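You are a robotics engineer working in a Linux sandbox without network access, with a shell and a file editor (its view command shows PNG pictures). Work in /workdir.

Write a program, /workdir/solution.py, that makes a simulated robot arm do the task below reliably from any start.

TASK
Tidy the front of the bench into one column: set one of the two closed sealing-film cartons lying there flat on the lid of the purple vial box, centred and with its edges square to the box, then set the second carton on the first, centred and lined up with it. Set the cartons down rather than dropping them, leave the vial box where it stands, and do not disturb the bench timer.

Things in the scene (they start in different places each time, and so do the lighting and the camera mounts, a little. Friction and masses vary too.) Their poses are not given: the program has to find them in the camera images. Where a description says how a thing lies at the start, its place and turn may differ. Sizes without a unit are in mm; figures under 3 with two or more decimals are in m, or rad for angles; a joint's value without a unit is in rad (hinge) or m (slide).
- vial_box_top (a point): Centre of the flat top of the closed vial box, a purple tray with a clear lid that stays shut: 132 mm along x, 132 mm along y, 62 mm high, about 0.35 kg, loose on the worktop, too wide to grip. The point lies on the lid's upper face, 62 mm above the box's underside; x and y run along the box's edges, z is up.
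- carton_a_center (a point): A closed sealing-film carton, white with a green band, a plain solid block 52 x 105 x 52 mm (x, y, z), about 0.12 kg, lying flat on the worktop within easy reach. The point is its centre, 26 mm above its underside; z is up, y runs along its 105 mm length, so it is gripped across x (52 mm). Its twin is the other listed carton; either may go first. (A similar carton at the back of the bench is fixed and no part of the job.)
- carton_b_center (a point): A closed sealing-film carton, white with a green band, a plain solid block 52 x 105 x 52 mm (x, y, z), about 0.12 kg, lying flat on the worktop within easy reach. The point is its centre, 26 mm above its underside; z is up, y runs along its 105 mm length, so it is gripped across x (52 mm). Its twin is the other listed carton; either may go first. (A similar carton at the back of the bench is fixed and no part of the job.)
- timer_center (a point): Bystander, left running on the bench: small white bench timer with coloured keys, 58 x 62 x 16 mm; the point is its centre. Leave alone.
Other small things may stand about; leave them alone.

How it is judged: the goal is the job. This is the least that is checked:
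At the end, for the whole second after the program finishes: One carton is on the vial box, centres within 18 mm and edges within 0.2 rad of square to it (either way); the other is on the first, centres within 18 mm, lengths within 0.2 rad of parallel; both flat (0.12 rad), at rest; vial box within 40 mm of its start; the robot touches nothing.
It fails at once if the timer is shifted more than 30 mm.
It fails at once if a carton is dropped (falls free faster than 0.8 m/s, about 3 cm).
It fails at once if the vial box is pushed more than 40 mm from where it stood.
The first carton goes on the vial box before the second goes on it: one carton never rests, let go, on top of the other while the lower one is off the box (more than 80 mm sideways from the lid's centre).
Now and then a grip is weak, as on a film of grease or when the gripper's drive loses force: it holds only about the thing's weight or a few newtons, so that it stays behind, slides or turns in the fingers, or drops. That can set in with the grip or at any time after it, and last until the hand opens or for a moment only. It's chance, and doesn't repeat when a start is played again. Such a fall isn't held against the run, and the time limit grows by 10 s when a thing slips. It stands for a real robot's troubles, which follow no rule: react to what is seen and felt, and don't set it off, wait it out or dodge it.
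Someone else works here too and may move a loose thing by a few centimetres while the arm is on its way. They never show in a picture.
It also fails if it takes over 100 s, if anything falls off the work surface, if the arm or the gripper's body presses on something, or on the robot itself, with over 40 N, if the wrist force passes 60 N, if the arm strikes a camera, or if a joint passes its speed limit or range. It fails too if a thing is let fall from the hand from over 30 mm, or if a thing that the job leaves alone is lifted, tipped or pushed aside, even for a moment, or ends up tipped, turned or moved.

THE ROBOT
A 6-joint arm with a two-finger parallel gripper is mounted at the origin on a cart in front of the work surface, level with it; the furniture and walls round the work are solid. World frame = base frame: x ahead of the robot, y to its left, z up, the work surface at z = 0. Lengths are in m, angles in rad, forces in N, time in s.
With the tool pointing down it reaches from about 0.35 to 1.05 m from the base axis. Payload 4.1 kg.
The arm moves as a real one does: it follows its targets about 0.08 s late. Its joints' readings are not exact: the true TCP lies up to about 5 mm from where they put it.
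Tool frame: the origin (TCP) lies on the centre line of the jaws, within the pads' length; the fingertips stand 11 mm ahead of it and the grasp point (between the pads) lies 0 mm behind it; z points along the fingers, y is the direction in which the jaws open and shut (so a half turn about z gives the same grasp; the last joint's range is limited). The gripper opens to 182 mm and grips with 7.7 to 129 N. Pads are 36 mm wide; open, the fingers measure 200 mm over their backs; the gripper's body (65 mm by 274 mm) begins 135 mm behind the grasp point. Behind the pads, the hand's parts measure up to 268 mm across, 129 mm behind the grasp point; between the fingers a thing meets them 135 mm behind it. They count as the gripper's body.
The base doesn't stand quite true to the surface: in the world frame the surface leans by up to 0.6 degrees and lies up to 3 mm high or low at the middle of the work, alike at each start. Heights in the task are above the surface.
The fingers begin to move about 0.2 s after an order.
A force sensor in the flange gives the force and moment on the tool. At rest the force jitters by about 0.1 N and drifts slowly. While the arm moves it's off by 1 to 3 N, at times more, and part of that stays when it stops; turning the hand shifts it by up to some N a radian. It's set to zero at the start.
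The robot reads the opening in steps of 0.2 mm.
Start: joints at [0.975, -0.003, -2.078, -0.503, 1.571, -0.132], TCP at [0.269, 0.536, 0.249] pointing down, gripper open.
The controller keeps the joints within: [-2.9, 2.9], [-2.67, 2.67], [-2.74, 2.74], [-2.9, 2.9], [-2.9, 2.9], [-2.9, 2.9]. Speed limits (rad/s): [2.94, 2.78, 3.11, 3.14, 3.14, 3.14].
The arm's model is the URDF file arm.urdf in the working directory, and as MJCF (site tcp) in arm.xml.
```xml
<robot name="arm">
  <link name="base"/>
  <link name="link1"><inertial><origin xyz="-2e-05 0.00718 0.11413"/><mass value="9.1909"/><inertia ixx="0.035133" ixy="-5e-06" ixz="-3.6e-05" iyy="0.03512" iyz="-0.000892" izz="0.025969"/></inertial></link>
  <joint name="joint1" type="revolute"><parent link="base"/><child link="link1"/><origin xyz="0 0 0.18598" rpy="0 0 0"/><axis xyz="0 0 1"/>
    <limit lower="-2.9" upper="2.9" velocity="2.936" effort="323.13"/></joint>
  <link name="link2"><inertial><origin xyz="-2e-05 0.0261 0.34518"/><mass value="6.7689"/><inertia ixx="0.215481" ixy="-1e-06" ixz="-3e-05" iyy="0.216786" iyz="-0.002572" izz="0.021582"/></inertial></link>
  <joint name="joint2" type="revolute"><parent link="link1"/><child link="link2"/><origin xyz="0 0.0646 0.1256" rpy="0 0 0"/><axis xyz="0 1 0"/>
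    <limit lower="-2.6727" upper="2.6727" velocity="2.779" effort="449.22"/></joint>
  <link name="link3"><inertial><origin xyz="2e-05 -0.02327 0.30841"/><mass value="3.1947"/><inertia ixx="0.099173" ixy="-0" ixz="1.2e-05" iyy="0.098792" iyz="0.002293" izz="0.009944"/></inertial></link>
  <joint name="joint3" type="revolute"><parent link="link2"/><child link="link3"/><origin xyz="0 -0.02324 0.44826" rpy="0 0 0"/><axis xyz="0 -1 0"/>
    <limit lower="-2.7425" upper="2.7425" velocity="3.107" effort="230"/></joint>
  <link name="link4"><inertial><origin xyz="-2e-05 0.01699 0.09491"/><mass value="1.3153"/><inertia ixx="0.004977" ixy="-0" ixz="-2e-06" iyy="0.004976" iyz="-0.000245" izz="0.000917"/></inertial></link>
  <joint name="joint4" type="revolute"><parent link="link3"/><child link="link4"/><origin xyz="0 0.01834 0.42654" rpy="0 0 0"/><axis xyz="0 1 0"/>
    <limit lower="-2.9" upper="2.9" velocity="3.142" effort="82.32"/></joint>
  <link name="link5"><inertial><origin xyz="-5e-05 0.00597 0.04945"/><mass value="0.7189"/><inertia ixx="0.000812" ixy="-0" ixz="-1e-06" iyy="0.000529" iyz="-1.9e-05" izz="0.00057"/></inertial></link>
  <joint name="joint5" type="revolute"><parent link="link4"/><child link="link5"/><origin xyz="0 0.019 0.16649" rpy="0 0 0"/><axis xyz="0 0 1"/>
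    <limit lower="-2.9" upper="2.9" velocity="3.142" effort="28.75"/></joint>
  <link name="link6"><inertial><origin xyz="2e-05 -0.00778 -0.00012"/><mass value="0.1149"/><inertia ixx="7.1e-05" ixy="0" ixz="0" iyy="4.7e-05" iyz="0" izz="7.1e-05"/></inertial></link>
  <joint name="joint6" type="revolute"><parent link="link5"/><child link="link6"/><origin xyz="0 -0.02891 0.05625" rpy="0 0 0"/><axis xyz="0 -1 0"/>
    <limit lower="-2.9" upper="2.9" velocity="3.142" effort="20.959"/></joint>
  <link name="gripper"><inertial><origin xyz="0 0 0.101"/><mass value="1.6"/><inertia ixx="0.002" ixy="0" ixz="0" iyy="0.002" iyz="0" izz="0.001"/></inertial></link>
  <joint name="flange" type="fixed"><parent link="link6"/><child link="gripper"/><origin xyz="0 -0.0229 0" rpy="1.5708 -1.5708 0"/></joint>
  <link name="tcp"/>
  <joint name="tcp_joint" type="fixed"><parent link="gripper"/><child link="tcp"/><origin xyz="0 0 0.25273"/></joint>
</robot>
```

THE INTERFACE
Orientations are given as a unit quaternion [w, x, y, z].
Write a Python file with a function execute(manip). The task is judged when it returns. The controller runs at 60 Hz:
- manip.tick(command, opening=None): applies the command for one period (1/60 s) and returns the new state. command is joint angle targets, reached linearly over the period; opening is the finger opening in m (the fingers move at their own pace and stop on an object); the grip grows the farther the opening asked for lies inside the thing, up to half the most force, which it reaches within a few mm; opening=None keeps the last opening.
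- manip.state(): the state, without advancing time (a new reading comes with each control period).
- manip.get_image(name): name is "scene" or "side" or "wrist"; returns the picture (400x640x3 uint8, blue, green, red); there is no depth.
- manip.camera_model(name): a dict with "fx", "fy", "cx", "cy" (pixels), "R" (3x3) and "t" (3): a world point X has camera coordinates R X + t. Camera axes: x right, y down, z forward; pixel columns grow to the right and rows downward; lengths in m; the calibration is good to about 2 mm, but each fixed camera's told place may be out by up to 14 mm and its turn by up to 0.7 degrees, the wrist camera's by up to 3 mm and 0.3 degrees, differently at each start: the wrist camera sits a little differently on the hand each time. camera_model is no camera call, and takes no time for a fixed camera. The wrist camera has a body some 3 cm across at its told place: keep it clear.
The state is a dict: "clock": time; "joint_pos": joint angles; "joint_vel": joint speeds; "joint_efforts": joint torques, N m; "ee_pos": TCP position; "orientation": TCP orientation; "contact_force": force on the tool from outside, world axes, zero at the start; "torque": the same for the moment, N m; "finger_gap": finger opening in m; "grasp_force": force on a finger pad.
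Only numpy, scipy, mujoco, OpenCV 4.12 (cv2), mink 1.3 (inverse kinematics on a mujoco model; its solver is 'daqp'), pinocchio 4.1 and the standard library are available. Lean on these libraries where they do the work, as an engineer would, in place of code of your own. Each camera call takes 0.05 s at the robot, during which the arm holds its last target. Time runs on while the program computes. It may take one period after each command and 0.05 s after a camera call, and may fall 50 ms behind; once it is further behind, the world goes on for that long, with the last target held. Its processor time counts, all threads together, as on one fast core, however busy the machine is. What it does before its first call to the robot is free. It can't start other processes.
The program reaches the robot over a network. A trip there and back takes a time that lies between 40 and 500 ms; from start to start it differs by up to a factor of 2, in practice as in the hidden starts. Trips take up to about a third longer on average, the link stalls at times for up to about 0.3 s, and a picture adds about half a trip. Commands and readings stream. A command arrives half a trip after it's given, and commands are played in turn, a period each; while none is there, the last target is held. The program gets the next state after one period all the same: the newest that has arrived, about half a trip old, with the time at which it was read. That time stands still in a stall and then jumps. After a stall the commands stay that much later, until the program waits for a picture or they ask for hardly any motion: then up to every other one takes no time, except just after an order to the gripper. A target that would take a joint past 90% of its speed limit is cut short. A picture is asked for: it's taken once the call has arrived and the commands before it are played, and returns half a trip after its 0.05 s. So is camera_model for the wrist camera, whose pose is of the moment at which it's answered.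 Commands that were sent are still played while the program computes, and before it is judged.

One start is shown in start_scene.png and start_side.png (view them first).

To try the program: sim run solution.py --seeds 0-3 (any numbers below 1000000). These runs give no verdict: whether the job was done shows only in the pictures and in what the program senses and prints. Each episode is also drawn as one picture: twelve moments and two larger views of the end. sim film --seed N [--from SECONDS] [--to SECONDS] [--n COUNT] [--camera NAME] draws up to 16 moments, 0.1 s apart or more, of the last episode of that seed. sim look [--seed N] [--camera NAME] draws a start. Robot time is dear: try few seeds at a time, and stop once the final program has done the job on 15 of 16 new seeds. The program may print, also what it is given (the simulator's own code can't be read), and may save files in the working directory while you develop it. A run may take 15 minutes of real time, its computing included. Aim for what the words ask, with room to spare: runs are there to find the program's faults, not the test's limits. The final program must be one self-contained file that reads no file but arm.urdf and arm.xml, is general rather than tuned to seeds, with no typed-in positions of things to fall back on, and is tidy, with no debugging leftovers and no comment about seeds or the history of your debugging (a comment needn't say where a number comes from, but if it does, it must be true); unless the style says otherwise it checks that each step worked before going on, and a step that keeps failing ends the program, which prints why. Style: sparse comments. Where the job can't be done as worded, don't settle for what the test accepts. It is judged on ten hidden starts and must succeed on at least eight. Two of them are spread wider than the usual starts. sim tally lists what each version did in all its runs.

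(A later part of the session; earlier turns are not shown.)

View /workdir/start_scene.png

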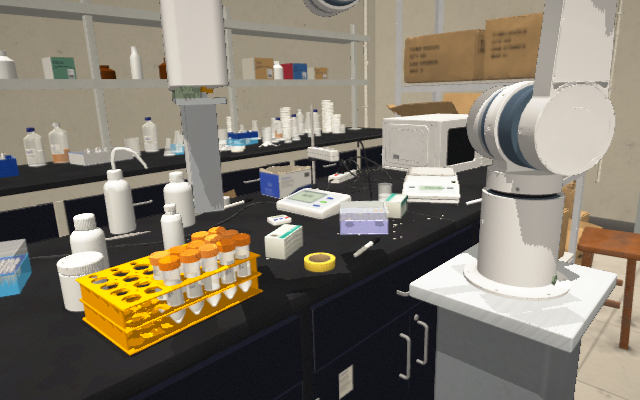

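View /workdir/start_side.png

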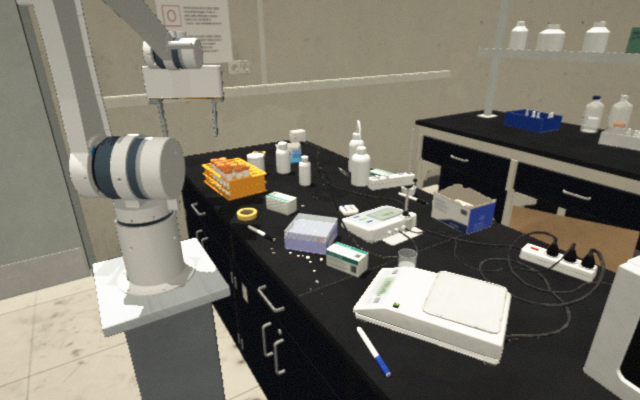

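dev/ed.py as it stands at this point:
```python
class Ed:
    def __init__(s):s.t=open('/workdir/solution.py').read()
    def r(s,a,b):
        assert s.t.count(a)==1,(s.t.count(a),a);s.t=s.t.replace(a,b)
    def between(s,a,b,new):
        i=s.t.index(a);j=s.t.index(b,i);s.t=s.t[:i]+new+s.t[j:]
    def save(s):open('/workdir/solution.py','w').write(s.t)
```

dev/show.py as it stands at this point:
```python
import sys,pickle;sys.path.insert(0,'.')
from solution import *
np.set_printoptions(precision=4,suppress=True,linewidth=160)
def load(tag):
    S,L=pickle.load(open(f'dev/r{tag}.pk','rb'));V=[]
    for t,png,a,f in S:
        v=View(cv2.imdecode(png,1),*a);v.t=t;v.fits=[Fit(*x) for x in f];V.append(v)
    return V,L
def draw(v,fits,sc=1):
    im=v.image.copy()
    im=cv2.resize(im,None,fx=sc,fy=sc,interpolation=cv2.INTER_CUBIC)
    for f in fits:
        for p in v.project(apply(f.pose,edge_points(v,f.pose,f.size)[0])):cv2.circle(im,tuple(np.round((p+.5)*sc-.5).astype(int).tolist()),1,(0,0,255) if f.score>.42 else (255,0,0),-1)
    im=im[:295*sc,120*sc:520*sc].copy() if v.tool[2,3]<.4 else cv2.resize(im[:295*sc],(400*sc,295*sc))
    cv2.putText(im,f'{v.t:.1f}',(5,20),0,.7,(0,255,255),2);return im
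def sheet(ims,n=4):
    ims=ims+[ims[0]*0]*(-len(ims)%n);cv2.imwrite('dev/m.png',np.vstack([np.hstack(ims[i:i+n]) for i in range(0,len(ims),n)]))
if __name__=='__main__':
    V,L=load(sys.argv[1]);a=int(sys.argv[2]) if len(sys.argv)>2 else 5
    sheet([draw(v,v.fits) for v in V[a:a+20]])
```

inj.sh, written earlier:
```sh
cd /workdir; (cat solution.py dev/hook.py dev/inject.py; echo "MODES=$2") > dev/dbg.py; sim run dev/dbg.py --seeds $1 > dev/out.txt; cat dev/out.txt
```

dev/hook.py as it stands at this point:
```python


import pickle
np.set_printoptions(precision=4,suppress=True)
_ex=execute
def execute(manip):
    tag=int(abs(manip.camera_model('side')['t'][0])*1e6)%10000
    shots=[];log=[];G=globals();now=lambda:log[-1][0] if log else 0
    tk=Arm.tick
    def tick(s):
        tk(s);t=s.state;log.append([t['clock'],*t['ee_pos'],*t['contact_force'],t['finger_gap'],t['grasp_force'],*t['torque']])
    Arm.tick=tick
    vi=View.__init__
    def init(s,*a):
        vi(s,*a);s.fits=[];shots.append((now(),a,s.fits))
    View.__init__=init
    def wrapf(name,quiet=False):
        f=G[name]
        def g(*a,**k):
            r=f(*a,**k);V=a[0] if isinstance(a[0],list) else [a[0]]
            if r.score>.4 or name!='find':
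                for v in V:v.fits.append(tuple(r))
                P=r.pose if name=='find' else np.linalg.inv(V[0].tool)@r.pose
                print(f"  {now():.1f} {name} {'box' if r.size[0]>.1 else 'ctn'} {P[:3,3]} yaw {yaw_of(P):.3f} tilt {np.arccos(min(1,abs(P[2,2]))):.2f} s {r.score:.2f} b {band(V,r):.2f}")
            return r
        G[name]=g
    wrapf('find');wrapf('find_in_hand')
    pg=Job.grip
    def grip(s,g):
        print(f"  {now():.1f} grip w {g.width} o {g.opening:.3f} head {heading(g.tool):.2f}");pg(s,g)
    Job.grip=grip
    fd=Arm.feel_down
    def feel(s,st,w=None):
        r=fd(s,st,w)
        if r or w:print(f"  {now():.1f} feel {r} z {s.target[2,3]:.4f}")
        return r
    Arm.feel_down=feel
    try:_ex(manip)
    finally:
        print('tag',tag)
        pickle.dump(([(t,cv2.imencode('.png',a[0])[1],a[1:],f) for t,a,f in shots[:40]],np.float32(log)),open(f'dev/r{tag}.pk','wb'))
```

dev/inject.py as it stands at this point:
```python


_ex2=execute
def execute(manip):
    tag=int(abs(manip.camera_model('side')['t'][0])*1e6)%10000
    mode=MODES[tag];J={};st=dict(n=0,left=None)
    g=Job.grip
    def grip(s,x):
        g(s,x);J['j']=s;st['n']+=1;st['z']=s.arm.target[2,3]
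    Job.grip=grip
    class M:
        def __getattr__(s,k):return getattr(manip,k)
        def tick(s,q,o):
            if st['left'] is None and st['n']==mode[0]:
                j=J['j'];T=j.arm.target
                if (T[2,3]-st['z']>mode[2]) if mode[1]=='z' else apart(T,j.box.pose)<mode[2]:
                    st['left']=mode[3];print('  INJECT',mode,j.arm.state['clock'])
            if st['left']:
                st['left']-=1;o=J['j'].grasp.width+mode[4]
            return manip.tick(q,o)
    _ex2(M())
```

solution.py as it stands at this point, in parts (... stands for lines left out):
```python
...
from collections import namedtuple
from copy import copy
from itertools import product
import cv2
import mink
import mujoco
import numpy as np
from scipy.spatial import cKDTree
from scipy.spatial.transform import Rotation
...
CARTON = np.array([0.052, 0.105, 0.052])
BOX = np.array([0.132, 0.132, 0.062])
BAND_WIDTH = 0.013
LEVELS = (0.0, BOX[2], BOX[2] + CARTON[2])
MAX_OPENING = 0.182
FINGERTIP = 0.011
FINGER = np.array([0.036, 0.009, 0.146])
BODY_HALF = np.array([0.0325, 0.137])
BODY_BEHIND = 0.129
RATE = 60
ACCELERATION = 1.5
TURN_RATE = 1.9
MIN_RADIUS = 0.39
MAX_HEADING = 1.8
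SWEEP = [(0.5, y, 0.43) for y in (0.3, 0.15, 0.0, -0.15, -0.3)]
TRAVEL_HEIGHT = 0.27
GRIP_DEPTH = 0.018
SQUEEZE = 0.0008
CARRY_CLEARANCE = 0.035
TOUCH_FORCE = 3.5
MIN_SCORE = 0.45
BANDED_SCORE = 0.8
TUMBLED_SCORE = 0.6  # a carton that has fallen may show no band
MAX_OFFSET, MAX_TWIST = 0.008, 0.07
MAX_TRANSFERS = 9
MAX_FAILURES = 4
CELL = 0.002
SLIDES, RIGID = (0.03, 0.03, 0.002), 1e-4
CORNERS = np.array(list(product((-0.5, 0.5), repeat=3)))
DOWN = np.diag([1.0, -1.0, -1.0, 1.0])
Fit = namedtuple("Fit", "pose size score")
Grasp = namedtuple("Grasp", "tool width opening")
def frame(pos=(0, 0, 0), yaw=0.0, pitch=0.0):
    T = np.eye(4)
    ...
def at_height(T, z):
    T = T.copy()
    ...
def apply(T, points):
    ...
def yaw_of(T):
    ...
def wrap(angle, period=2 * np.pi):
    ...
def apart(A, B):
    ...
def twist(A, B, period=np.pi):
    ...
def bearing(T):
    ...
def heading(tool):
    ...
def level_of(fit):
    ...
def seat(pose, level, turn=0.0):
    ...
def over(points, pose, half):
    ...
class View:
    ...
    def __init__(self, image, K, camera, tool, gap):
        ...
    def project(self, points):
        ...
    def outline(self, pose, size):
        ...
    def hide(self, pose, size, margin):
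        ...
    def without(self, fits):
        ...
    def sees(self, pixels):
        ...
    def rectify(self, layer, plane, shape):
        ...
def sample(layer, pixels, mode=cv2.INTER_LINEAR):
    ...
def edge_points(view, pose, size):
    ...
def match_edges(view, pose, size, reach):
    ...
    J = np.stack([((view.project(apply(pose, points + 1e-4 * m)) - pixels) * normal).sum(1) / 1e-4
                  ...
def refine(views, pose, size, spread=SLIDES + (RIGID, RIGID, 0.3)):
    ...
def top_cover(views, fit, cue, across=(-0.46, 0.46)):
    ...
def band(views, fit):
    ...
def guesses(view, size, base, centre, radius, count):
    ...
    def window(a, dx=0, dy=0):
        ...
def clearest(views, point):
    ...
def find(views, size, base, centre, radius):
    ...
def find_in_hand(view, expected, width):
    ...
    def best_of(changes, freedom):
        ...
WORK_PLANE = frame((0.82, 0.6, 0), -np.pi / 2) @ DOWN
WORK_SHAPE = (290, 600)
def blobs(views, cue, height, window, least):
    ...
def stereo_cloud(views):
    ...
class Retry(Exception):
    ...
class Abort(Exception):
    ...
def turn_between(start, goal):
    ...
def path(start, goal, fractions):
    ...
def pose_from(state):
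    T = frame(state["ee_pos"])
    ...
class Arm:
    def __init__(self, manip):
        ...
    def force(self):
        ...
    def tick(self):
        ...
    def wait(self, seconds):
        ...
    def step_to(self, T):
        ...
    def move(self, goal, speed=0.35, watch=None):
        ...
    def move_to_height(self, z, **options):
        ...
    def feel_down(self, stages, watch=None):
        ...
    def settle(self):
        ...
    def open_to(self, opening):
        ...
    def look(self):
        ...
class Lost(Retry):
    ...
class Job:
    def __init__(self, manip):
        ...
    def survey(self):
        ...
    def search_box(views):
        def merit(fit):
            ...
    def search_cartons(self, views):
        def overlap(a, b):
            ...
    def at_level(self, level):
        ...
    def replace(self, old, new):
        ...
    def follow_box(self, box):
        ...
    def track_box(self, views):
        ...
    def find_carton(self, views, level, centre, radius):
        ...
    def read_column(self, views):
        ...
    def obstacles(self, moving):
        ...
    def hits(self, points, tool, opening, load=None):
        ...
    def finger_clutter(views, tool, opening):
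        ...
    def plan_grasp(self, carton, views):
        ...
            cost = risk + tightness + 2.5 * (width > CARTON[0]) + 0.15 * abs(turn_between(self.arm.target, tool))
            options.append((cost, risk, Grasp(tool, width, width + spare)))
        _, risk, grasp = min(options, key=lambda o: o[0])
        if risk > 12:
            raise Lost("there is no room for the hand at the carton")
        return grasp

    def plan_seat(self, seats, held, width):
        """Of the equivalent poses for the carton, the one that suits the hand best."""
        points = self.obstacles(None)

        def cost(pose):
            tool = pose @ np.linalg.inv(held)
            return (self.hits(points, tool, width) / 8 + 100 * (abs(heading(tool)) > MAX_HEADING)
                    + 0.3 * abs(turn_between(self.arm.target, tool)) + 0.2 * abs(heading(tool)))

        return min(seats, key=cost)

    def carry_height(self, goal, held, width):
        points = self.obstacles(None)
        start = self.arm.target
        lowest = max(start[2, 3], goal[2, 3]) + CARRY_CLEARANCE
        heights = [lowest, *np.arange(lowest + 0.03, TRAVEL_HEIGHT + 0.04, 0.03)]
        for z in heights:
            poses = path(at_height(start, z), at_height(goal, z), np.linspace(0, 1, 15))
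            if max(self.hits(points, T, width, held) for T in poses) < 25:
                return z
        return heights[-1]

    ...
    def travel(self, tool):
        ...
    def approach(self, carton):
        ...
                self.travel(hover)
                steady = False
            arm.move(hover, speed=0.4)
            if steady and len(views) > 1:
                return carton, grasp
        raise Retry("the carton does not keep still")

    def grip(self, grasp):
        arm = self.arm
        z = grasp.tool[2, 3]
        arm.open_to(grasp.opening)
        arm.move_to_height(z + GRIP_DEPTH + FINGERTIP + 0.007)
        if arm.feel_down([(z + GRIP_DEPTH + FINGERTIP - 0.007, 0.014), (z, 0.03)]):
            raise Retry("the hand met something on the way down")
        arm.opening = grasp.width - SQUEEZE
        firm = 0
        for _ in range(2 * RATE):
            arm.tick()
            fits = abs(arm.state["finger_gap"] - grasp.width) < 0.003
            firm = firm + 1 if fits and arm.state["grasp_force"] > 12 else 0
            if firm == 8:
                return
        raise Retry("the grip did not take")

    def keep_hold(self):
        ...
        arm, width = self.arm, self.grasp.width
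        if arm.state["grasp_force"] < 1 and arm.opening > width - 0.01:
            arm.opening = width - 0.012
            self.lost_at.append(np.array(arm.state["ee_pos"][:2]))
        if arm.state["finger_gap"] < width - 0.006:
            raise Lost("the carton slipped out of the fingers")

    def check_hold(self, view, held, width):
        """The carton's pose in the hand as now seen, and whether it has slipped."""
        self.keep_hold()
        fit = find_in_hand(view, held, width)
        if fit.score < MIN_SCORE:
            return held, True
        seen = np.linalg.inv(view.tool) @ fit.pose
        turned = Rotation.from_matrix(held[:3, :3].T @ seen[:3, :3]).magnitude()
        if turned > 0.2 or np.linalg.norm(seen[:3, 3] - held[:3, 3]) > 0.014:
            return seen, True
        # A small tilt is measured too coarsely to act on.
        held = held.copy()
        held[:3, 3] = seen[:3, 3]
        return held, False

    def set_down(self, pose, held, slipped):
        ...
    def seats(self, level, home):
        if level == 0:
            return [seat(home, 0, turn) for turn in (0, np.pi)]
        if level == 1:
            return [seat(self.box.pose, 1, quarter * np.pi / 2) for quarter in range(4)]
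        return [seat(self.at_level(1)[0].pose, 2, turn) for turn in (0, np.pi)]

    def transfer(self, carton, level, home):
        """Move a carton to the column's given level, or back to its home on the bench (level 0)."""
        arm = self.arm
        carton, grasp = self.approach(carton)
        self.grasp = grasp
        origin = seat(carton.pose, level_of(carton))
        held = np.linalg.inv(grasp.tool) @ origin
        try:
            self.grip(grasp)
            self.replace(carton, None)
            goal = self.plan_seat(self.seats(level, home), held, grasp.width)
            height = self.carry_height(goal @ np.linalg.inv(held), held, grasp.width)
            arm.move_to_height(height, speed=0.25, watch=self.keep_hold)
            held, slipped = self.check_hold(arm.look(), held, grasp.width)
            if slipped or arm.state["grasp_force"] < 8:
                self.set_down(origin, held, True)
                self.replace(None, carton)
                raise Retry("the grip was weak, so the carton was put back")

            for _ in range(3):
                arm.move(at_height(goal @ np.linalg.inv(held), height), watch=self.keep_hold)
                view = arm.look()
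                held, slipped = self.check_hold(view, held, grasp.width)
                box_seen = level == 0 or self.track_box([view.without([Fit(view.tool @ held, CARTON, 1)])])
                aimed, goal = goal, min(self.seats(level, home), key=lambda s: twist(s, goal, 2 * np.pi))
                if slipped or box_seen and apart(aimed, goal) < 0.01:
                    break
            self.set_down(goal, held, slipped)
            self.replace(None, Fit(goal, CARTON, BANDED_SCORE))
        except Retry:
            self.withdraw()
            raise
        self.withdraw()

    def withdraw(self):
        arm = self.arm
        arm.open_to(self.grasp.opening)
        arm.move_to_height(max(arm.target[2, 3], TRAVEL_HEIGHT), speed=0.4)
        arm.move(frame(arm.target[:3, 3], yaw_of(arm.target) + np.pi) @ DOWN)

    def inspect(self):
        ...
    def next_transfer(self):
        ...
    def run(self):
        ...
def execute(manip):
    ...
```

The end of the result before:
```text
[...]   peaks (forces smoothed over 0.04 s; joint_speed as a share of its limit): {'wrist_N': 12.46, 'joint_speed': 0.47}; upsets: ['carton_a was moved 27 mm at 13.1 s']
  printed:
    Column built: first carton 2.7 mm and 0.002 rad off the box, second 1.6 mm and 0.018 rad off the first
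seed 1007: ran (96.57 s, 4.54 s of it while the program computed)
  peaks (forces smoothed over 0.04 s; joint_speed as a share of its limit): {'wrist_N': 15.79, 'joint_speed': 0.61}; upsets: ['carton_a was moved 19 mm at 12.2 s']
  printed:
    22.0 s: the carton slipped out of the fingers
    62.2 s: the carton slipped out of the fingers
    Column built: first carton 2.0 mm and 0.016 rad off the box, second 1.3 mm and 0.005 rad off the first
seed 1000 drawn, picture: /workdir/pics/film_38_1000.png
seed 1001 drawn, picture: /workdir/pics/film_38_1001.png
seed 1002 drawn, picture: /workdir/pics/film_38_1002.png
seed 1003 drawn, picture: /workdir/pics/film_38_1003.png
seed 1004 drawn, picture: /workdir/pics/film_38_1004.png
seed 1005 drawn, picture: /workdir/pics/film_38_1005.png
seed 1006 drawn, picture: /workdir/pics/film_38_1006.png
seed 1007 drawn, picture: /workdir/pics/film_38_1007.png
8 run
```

```bash
cd /workdir; sim film --seed 1007 --from 17 --to 21.5 --n 16 --camera wrist; sim film --seed 1007 --from 56.5 --to 61.5 --n 16 --camera wrist; sim tally | tail -20
```

View /workdir/pics/film_38_1007.png

```text
picture: /workdir/pics/part_0_1007.png
picture: /workdir/pics/part_1_1007.png
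version 1, dev/probe.py: 1 runs, on seeds 0; peak wrist force 0 N, highest fall 0 mm, largest shift of a thing to be left alone 0 mm
version 2, dev/probe.py: 4 runs, on seeds 0-3; peak wrist force 5 N, highest fall 0 mm, largest shift of a thing to be left alone 0 mm
version 3, dev/probe.py: 6 runs, on seeds 10,12,14,16-17,19; peak wrist force 5 N, highest fall 0 mm, largest shift of a thing to be left alone 0 mm
version 4, dev/e1.py: 1 runs, on seeds 16; peak wrist force 14 N, highest fall 0 mm, largest shift of a thing to be left alone 0 mm
version 5, dev/dbg.py: 2 runs, on seeds 16,19; peak wrist force 18 N, highest fall 0 mm, largest shift of a thing to be left alone 0 mm
version 6, dev/dbg.py: 6 runs, on seeds 20-25; peak wrist force 29 N, highest fall 1 mm, largest shift of a thing to be left alone 3 mm
version 7, dev/dbg.py: 6 runs, on seeds 20,23,26-29; peak wrist force 18 N, highest fall 0 mm, largest shift of a thing to be left alone 1 mm
version 8, dev/dbg.py: 4 runs, on seeds 23,26,28-29; peak wrist force 22 N, highest fall 64 mm, largest shift of a thing to be left alone 6 mm
version 9, solution.py as it stands: 8 runs, on seeds 1000-1007; peak wrist force 21 N, highest fall 0 mm, largest shift of a thing to be left alone 1 mm
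```

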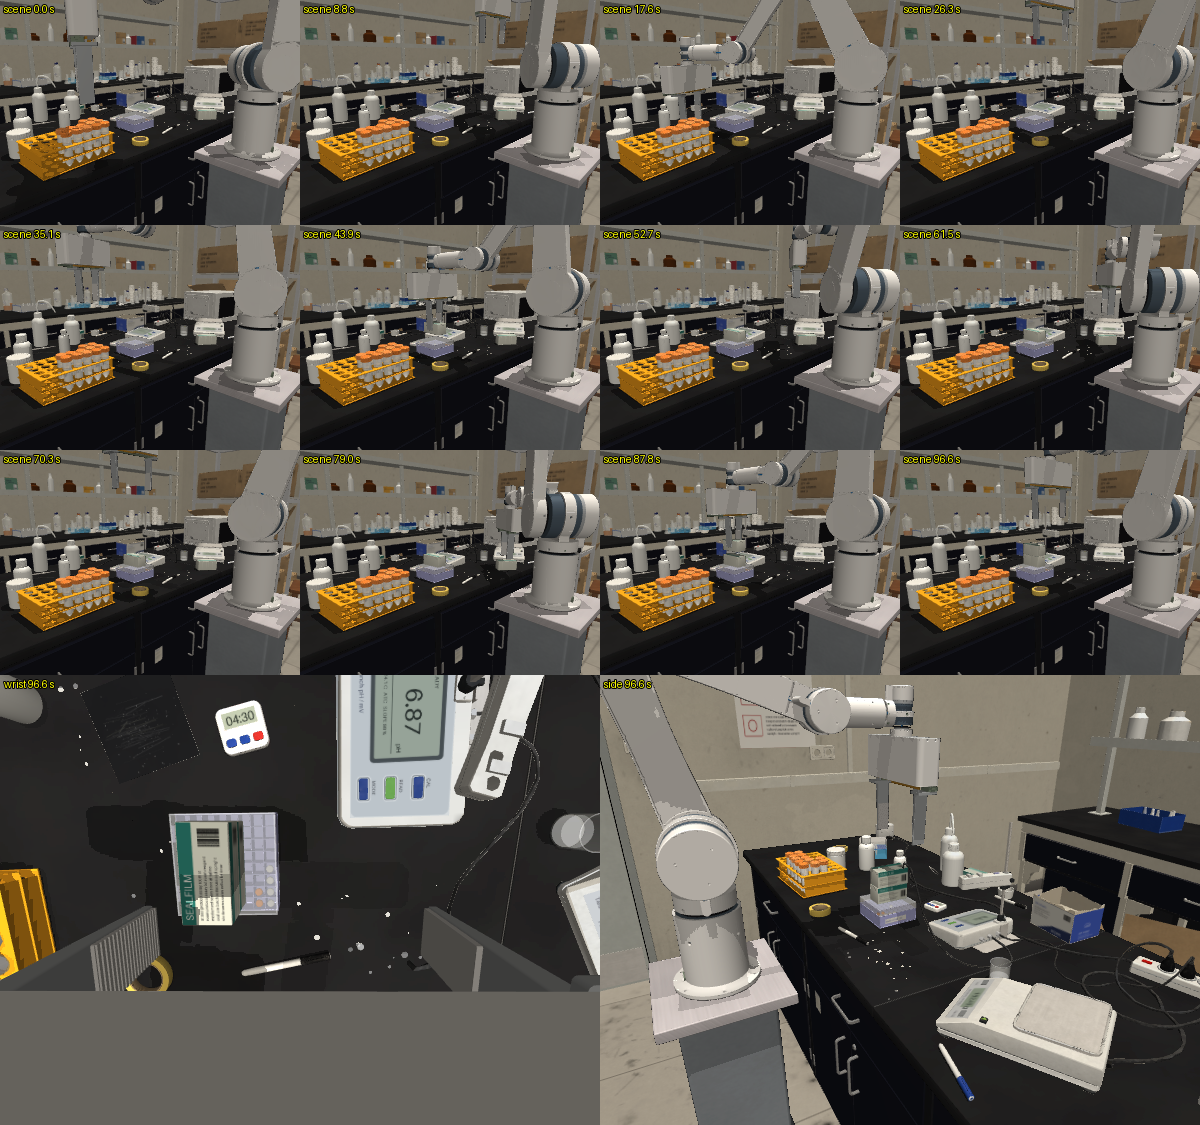

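View /workdir/pics/part_0_1007.png

View /workdir/pics/part_1_1007.png

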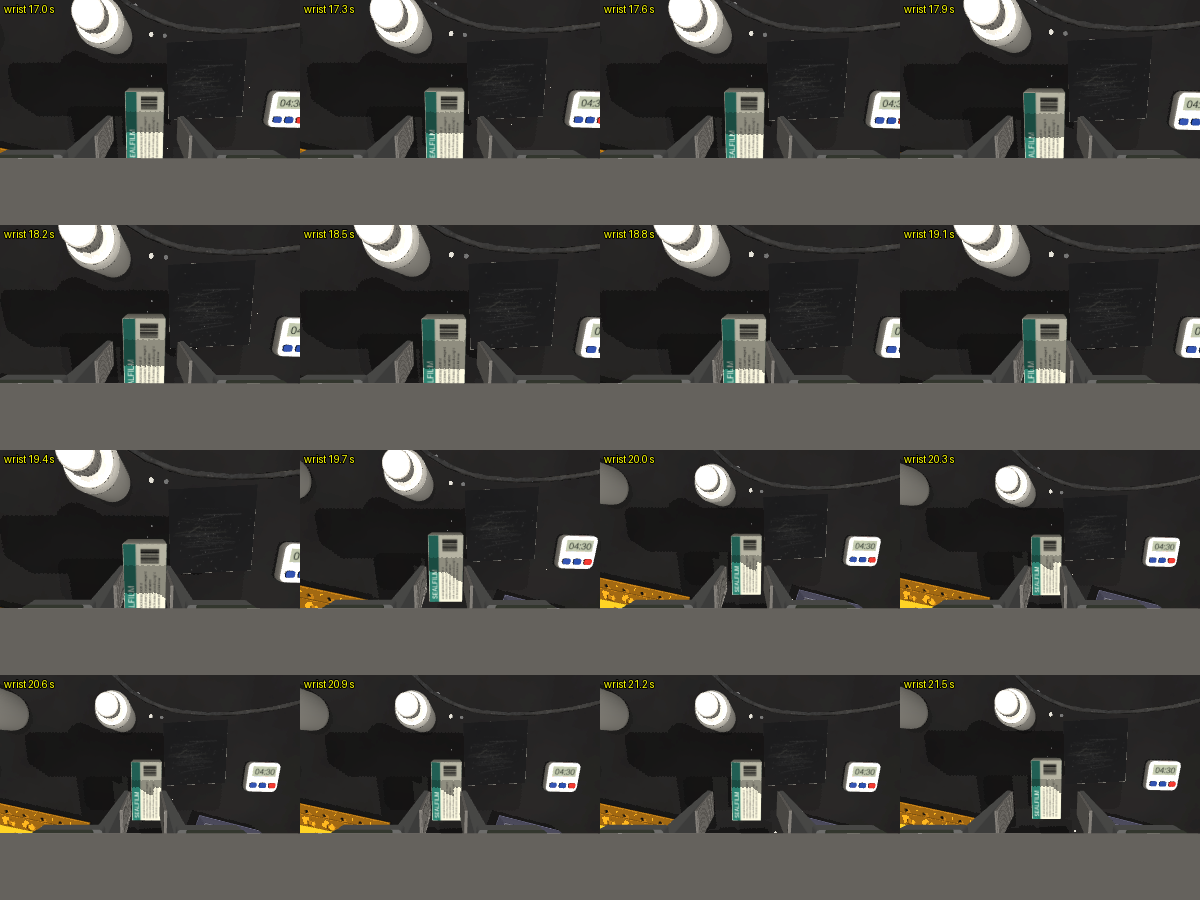

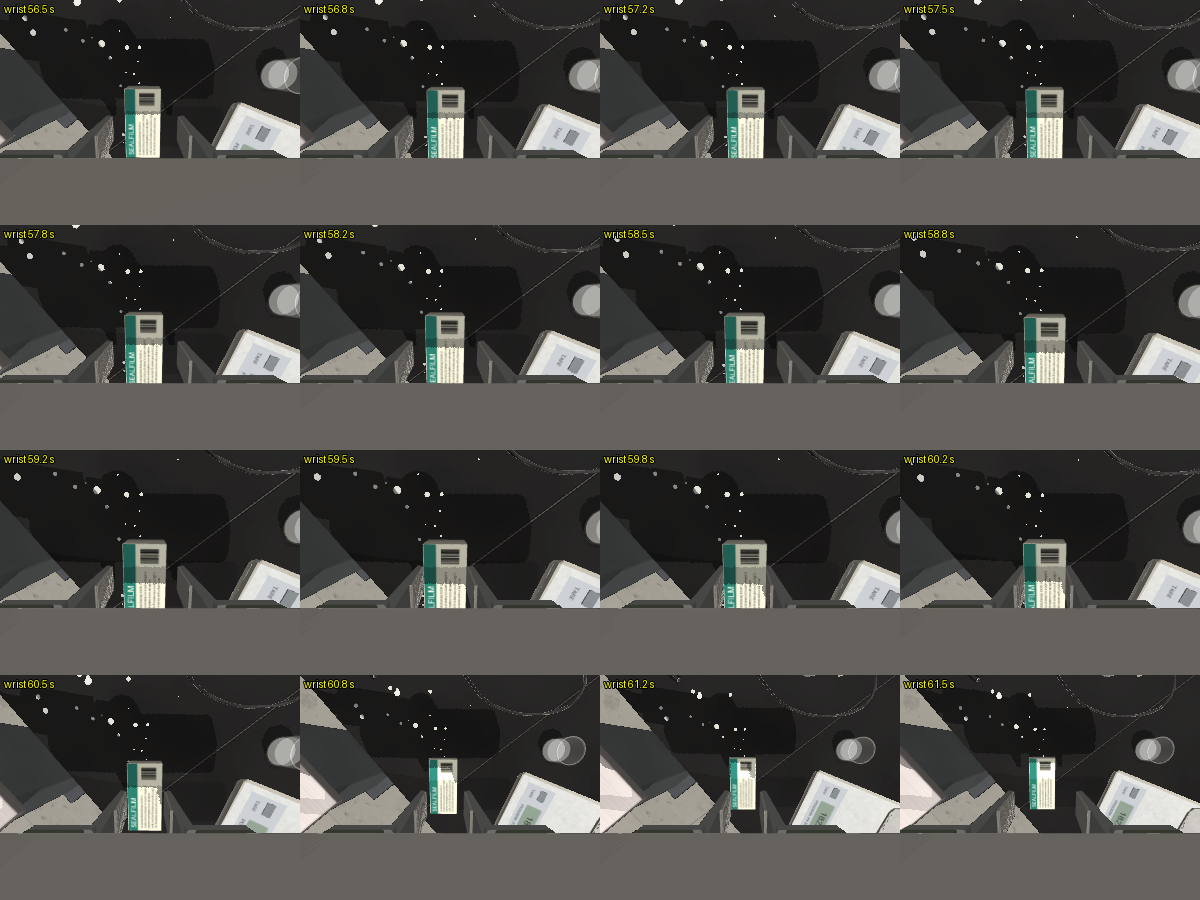

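```bash
cd /workdir; python3 - <<'E'
import sys;sys.path.insert(0,'dev')
from ed import Ed
e=Ed()
e.between("    def transfer(self","    def withdraw",'''    def lift(self, carton, held, height):
        """Raise the gripped carton and return its pose in the hand; one that slips is left where it lay."""
        arm = self.arm
        try:
            arm.move_to_height(height, speed=0.25, watch=self.keep_hold)
            held, slipped = self.check_hold(arm.look(), held)
            if not slipped and arm.state["grasp_force"] > 8:
                return held
            self.set_down(seat(carton.pose, level_of(carton)), held, True)
        except Lost as error:
            raise Retry("the carton slipped out as it was lifted") from error
        raise Retry("the grip was weak, so the carton was put back")

    def deliver(self, goal, held, level, home):
        """Carry the carton over its seat, aim again from there and set it down."""
        arm = self.arm
        height = arm.target[2, 3]
        for _ in range(3):
            arm.move(at_height(goal @ np.linalg.inv(held), height), watch=self.keep_hold)
            view = arm.look()
            held, slipped = self.check_hold(view, held)
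            box_seen = level == 0 or self.track_box([view.without([Fit(view.tool @ held, CARTON, 1)])])
            aimed = goal
            goal = min(self.seats(level, home), key=lambda s: twist(s, aimed, 2 * np.pi))
            if slipped or box_seen and apart(aimed, goal) < 0.01:
                break
        self.set_down(goal, held, slipped)
        return Fit(goal, CARTON, BANDED_SCORE)

    def transfer(self, carton, level, home):
        """Move a carton to the column's given level, or back to its home on the bench (level 0)."""
        carton, self.grasp = self.approach(carton)
        held = np.linalg.inv(self.grasp.tool) @ seat(carton.pose, level_of(carton))
        try:
            self.grip()
            points = self.obstacles(carton)
            goal = self.plan_seat(points, self.seats(level, home), held)
            held = self.lift(carton, held, self.carry_height(points, goal, held))
            self.replace(carton, None)
            self.replace(None, self.deliver(goal, held, level, home))
        except Retry:
            self.withdraw()
            raise
        self.withdraw()

''')
e.r('''    def grip(self, grasp):
        arm = self.arm
''','''    def grip(self):
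        arm, grasp = self.arm, self.grasp
''')
e.r("def check_hold(self, view, held, width):","def check_hold(self, view, held):")
e.r("find_in_hand(view, held, width)","find_in_hand(view, held, self.grasp.width)")
e.r('''def plan_seat(self, seats, held, width):
        """Of the equivalent poses for the carton, the one that suits the hand best."""
        points = self.obstacles(None)

''','''def plan_seat(self, points, seats, held):
        """Of the equivalent poses for the carton, the one that suits the hand best."""
''')
e.r("self.hits(points, tool, width) / 8 + 100","self.hits(points, tool, self.grasp.width) / 8 + 100")
e.r('''def carry_height(self, goal, held, width):
        points = self.obstacles(None)
        start = self.arm.target
''','''def carry_height(self, points, pose, held):
        start, goal = self.arm.target, pose @ np.linalg.inv(held)
''')
e.r("self.hits(points, T, width, held)","self.hits(points, T, self.grasp.width, held)")
e.save()
h=open('dev/hook.py').read()
h=h.replace("def grip(s,g):\n","def grip(s):\n        g=s.grasp\n").replace("pg(s,g)","pg(s)")
open('dev/hook.py','w').write(h)
h=open('dev/inject.py').read()
h=h.replace("def grip(s,x):\n        g(s,x)","""ap=Job.approach
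    def approach(s,c):
        c,x=ap(s,c)
        if st['n']+1==mode[0] and mode[5]:
            x=x._replace(tool=x.tool@frame((mode[5],0,0)));s.arm.move(at_height(x.tool,s.arm.target[2,3]))
        return c,x
    Job.approach=approach
    def grip(s):
        g(s)""")
open('dev/inject.py','w').write(h)
E
sh dev/inj.sh 26,28,29 "{3463:(1,'z',.07,22,.0003,.03),8466:(2,'d',.05,22,.0003,-.03),4010:(1,'z',.002,30,.002,0)}" | grep -v -e "find box" -e "find ctn"
```

```text
seed 26: ran (62.73 s, 1.8 s of it while the program computed)
  peaks (forces smoothed over 0.04 s; joint_speed as a share of its limit): {'wrist_N': 15.79, 'joint_speed': 0.63}
  printed:
      13.1 grip w 0.052 o 0.088 head 0.46
      INJECT (1, 'z', 0.07, 22, 0.0003, 0.03) 17.2417
      18.4 find_in_hand ctn [-0.026   0.0032 -0.0073] yaw 1.568 tilt 0.92 s 0.42 b 0.20
    20.4 s: the carton slipped out as it was lifted
      26.5 grip w 0.052 o 0.088 head 0.40
      31.4 find_in_hand ctn [ 0.0009 -0.001   0.01  ] yaw 1.571 tilt 0.00 s 0.84 b 0.80
      33.2 find_in_hand ctn [ 0.0004 -0.0009  0.011 ] yaw 1.573 tilt 0.00 s 0.89 b 0.82
      37.4 feel True z 0.0956
      45.0 grip w 0.052 o 0.088 head -1.21
      50.1 find_in_hand ctn [ 0.0001 -0.0009  0.009 ] yaw 1.571 tilt 0.00 s 0.86 b 0.85
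      52.8 find_in_hand ctn [-0.0004 -0.0008  0.0099] yaw 1.569 tilt 0.00 s 0.91 b 0.86
      56.8 feel True z 0.1472
    Column built: first carton 2.1 mm and 0.001 rad off the box, second 3.4 mm and 0.006 rad off the first
    tag 3463
seed 28: ran (52.6 s, 1.77 s of it while the program computed)
  peaks (forces smoothed over 0.04 s; joint_speed as a share of its limit): {'wrist_N': 12.54, 'joint_speed': 0.45}
  printed:
      13.4 grip w 0.052 o 0.088 head 0.07
      18.2 find_in_hand ctn [ 0.0001 -0.0014  0.012 ] yaw 1.570 tilt 0.00 s 0.78 b 0.81
      19.7 find_in_hand ctn [-0.0002 -0.0013  0.0138] yaw 1.573 tilt 0.00 s 0.89 b 0.78
      24.0 feel True z 0.0960
      32.1 grip w 0.052 o 0.088 head 0.43
      37.3 find_in_hand ctn [ 0.0297 -0.0013  0.0108] yaw 1.572 tilt 0.00 s 0.80 b 0.88
      INJECT (2, 'd', 0.05, 22, 0.0003, -0.03) 39.2417
      40.1 find_in_hand ctn [ 0.0213 -0.0017  0.0326] yaw 1.564 tilt 0.39 s 0.84 b 0.90
      46.8 feel True z 0.1531
    Column built: first carton 2.9 mm and 0.004 rad off the box, second 3.0 mm and 0.002 rad off the first
    tag 8466
seed 29: ran (56.83 s, 1.58 s of it while the program computed)
  peaks (forces smoothed over 0.04 s; joint_speed as a share of its limit): {'wrist_N': 11.28, 'joint_speed': 0.46}
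  printed:
      13.8 grip w 0.052 o 0.088 head 0.67
      INJECT (1, 'z', 0.002, 30, 0.002, 0) 17.1833
    20.1 s: the carton slipped out as it was lifted
      22.8 grip w 0.052 o 0.088 head 0.69
      27.6 find_in_hand ctn [0.0009 0.0014 0.0093] yaw 1.570 tilt 0.00 s 0.87 b 0.86
      29.9 find_in_hand ctn [0.0001 0.0015 0.0104] yaw 1.568 tilt 0.00 s 0.92 b 0.87
      33.7 feel True z 0.0949
      41.2 grip w 0.052 o 0.088 head 1.17
      46.2 find_in_hand ctn [0.0011 0.0014 0.0096] yaw 1.570 tilt 0.00 s 0.95 b 0.89
      48.0 find_in_hand ctn [0.0004 0.0013 0.0104] yaw 1.568 tilt 0.00 s 0.95 b 0.88
      51.5 feel True z 0.1488
    Column built: first carton 1.8 mm and 0.007 rad off the box, second 2.8 mm and 0.007 rad off the first
    tag 4010
seed 26 drawn, picture: /workdir/pics/film_41_26.png
seed 28 drawn, picture: /workdir/pics/film_41_28.png
seed 29 drawn, picture: /workdir/pics/film_41_29.png
3 run
```

```bash
cd /workdir; sim film --seed 28 --from 39 --to 48 --n 12 --camera side; sim tally | tail -1; python3 - <<'E'
import sys;sys.path.insert(0,'dev')
from show import *
V,L=load(3463);I=[draw(v,v.fits,2)[100:,100:700] for v in V if 18<v.t<27]
V,L=load(8466);I+=[draw(v,v.fits,2)[100:,100:700] for v in V if 39<v.t]
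sheet(I,3)
E
```

View /workdir/dev/m.png

```text
picture: /workdir/pics/part_2_28.png
The program as it stands hasn't run.
```

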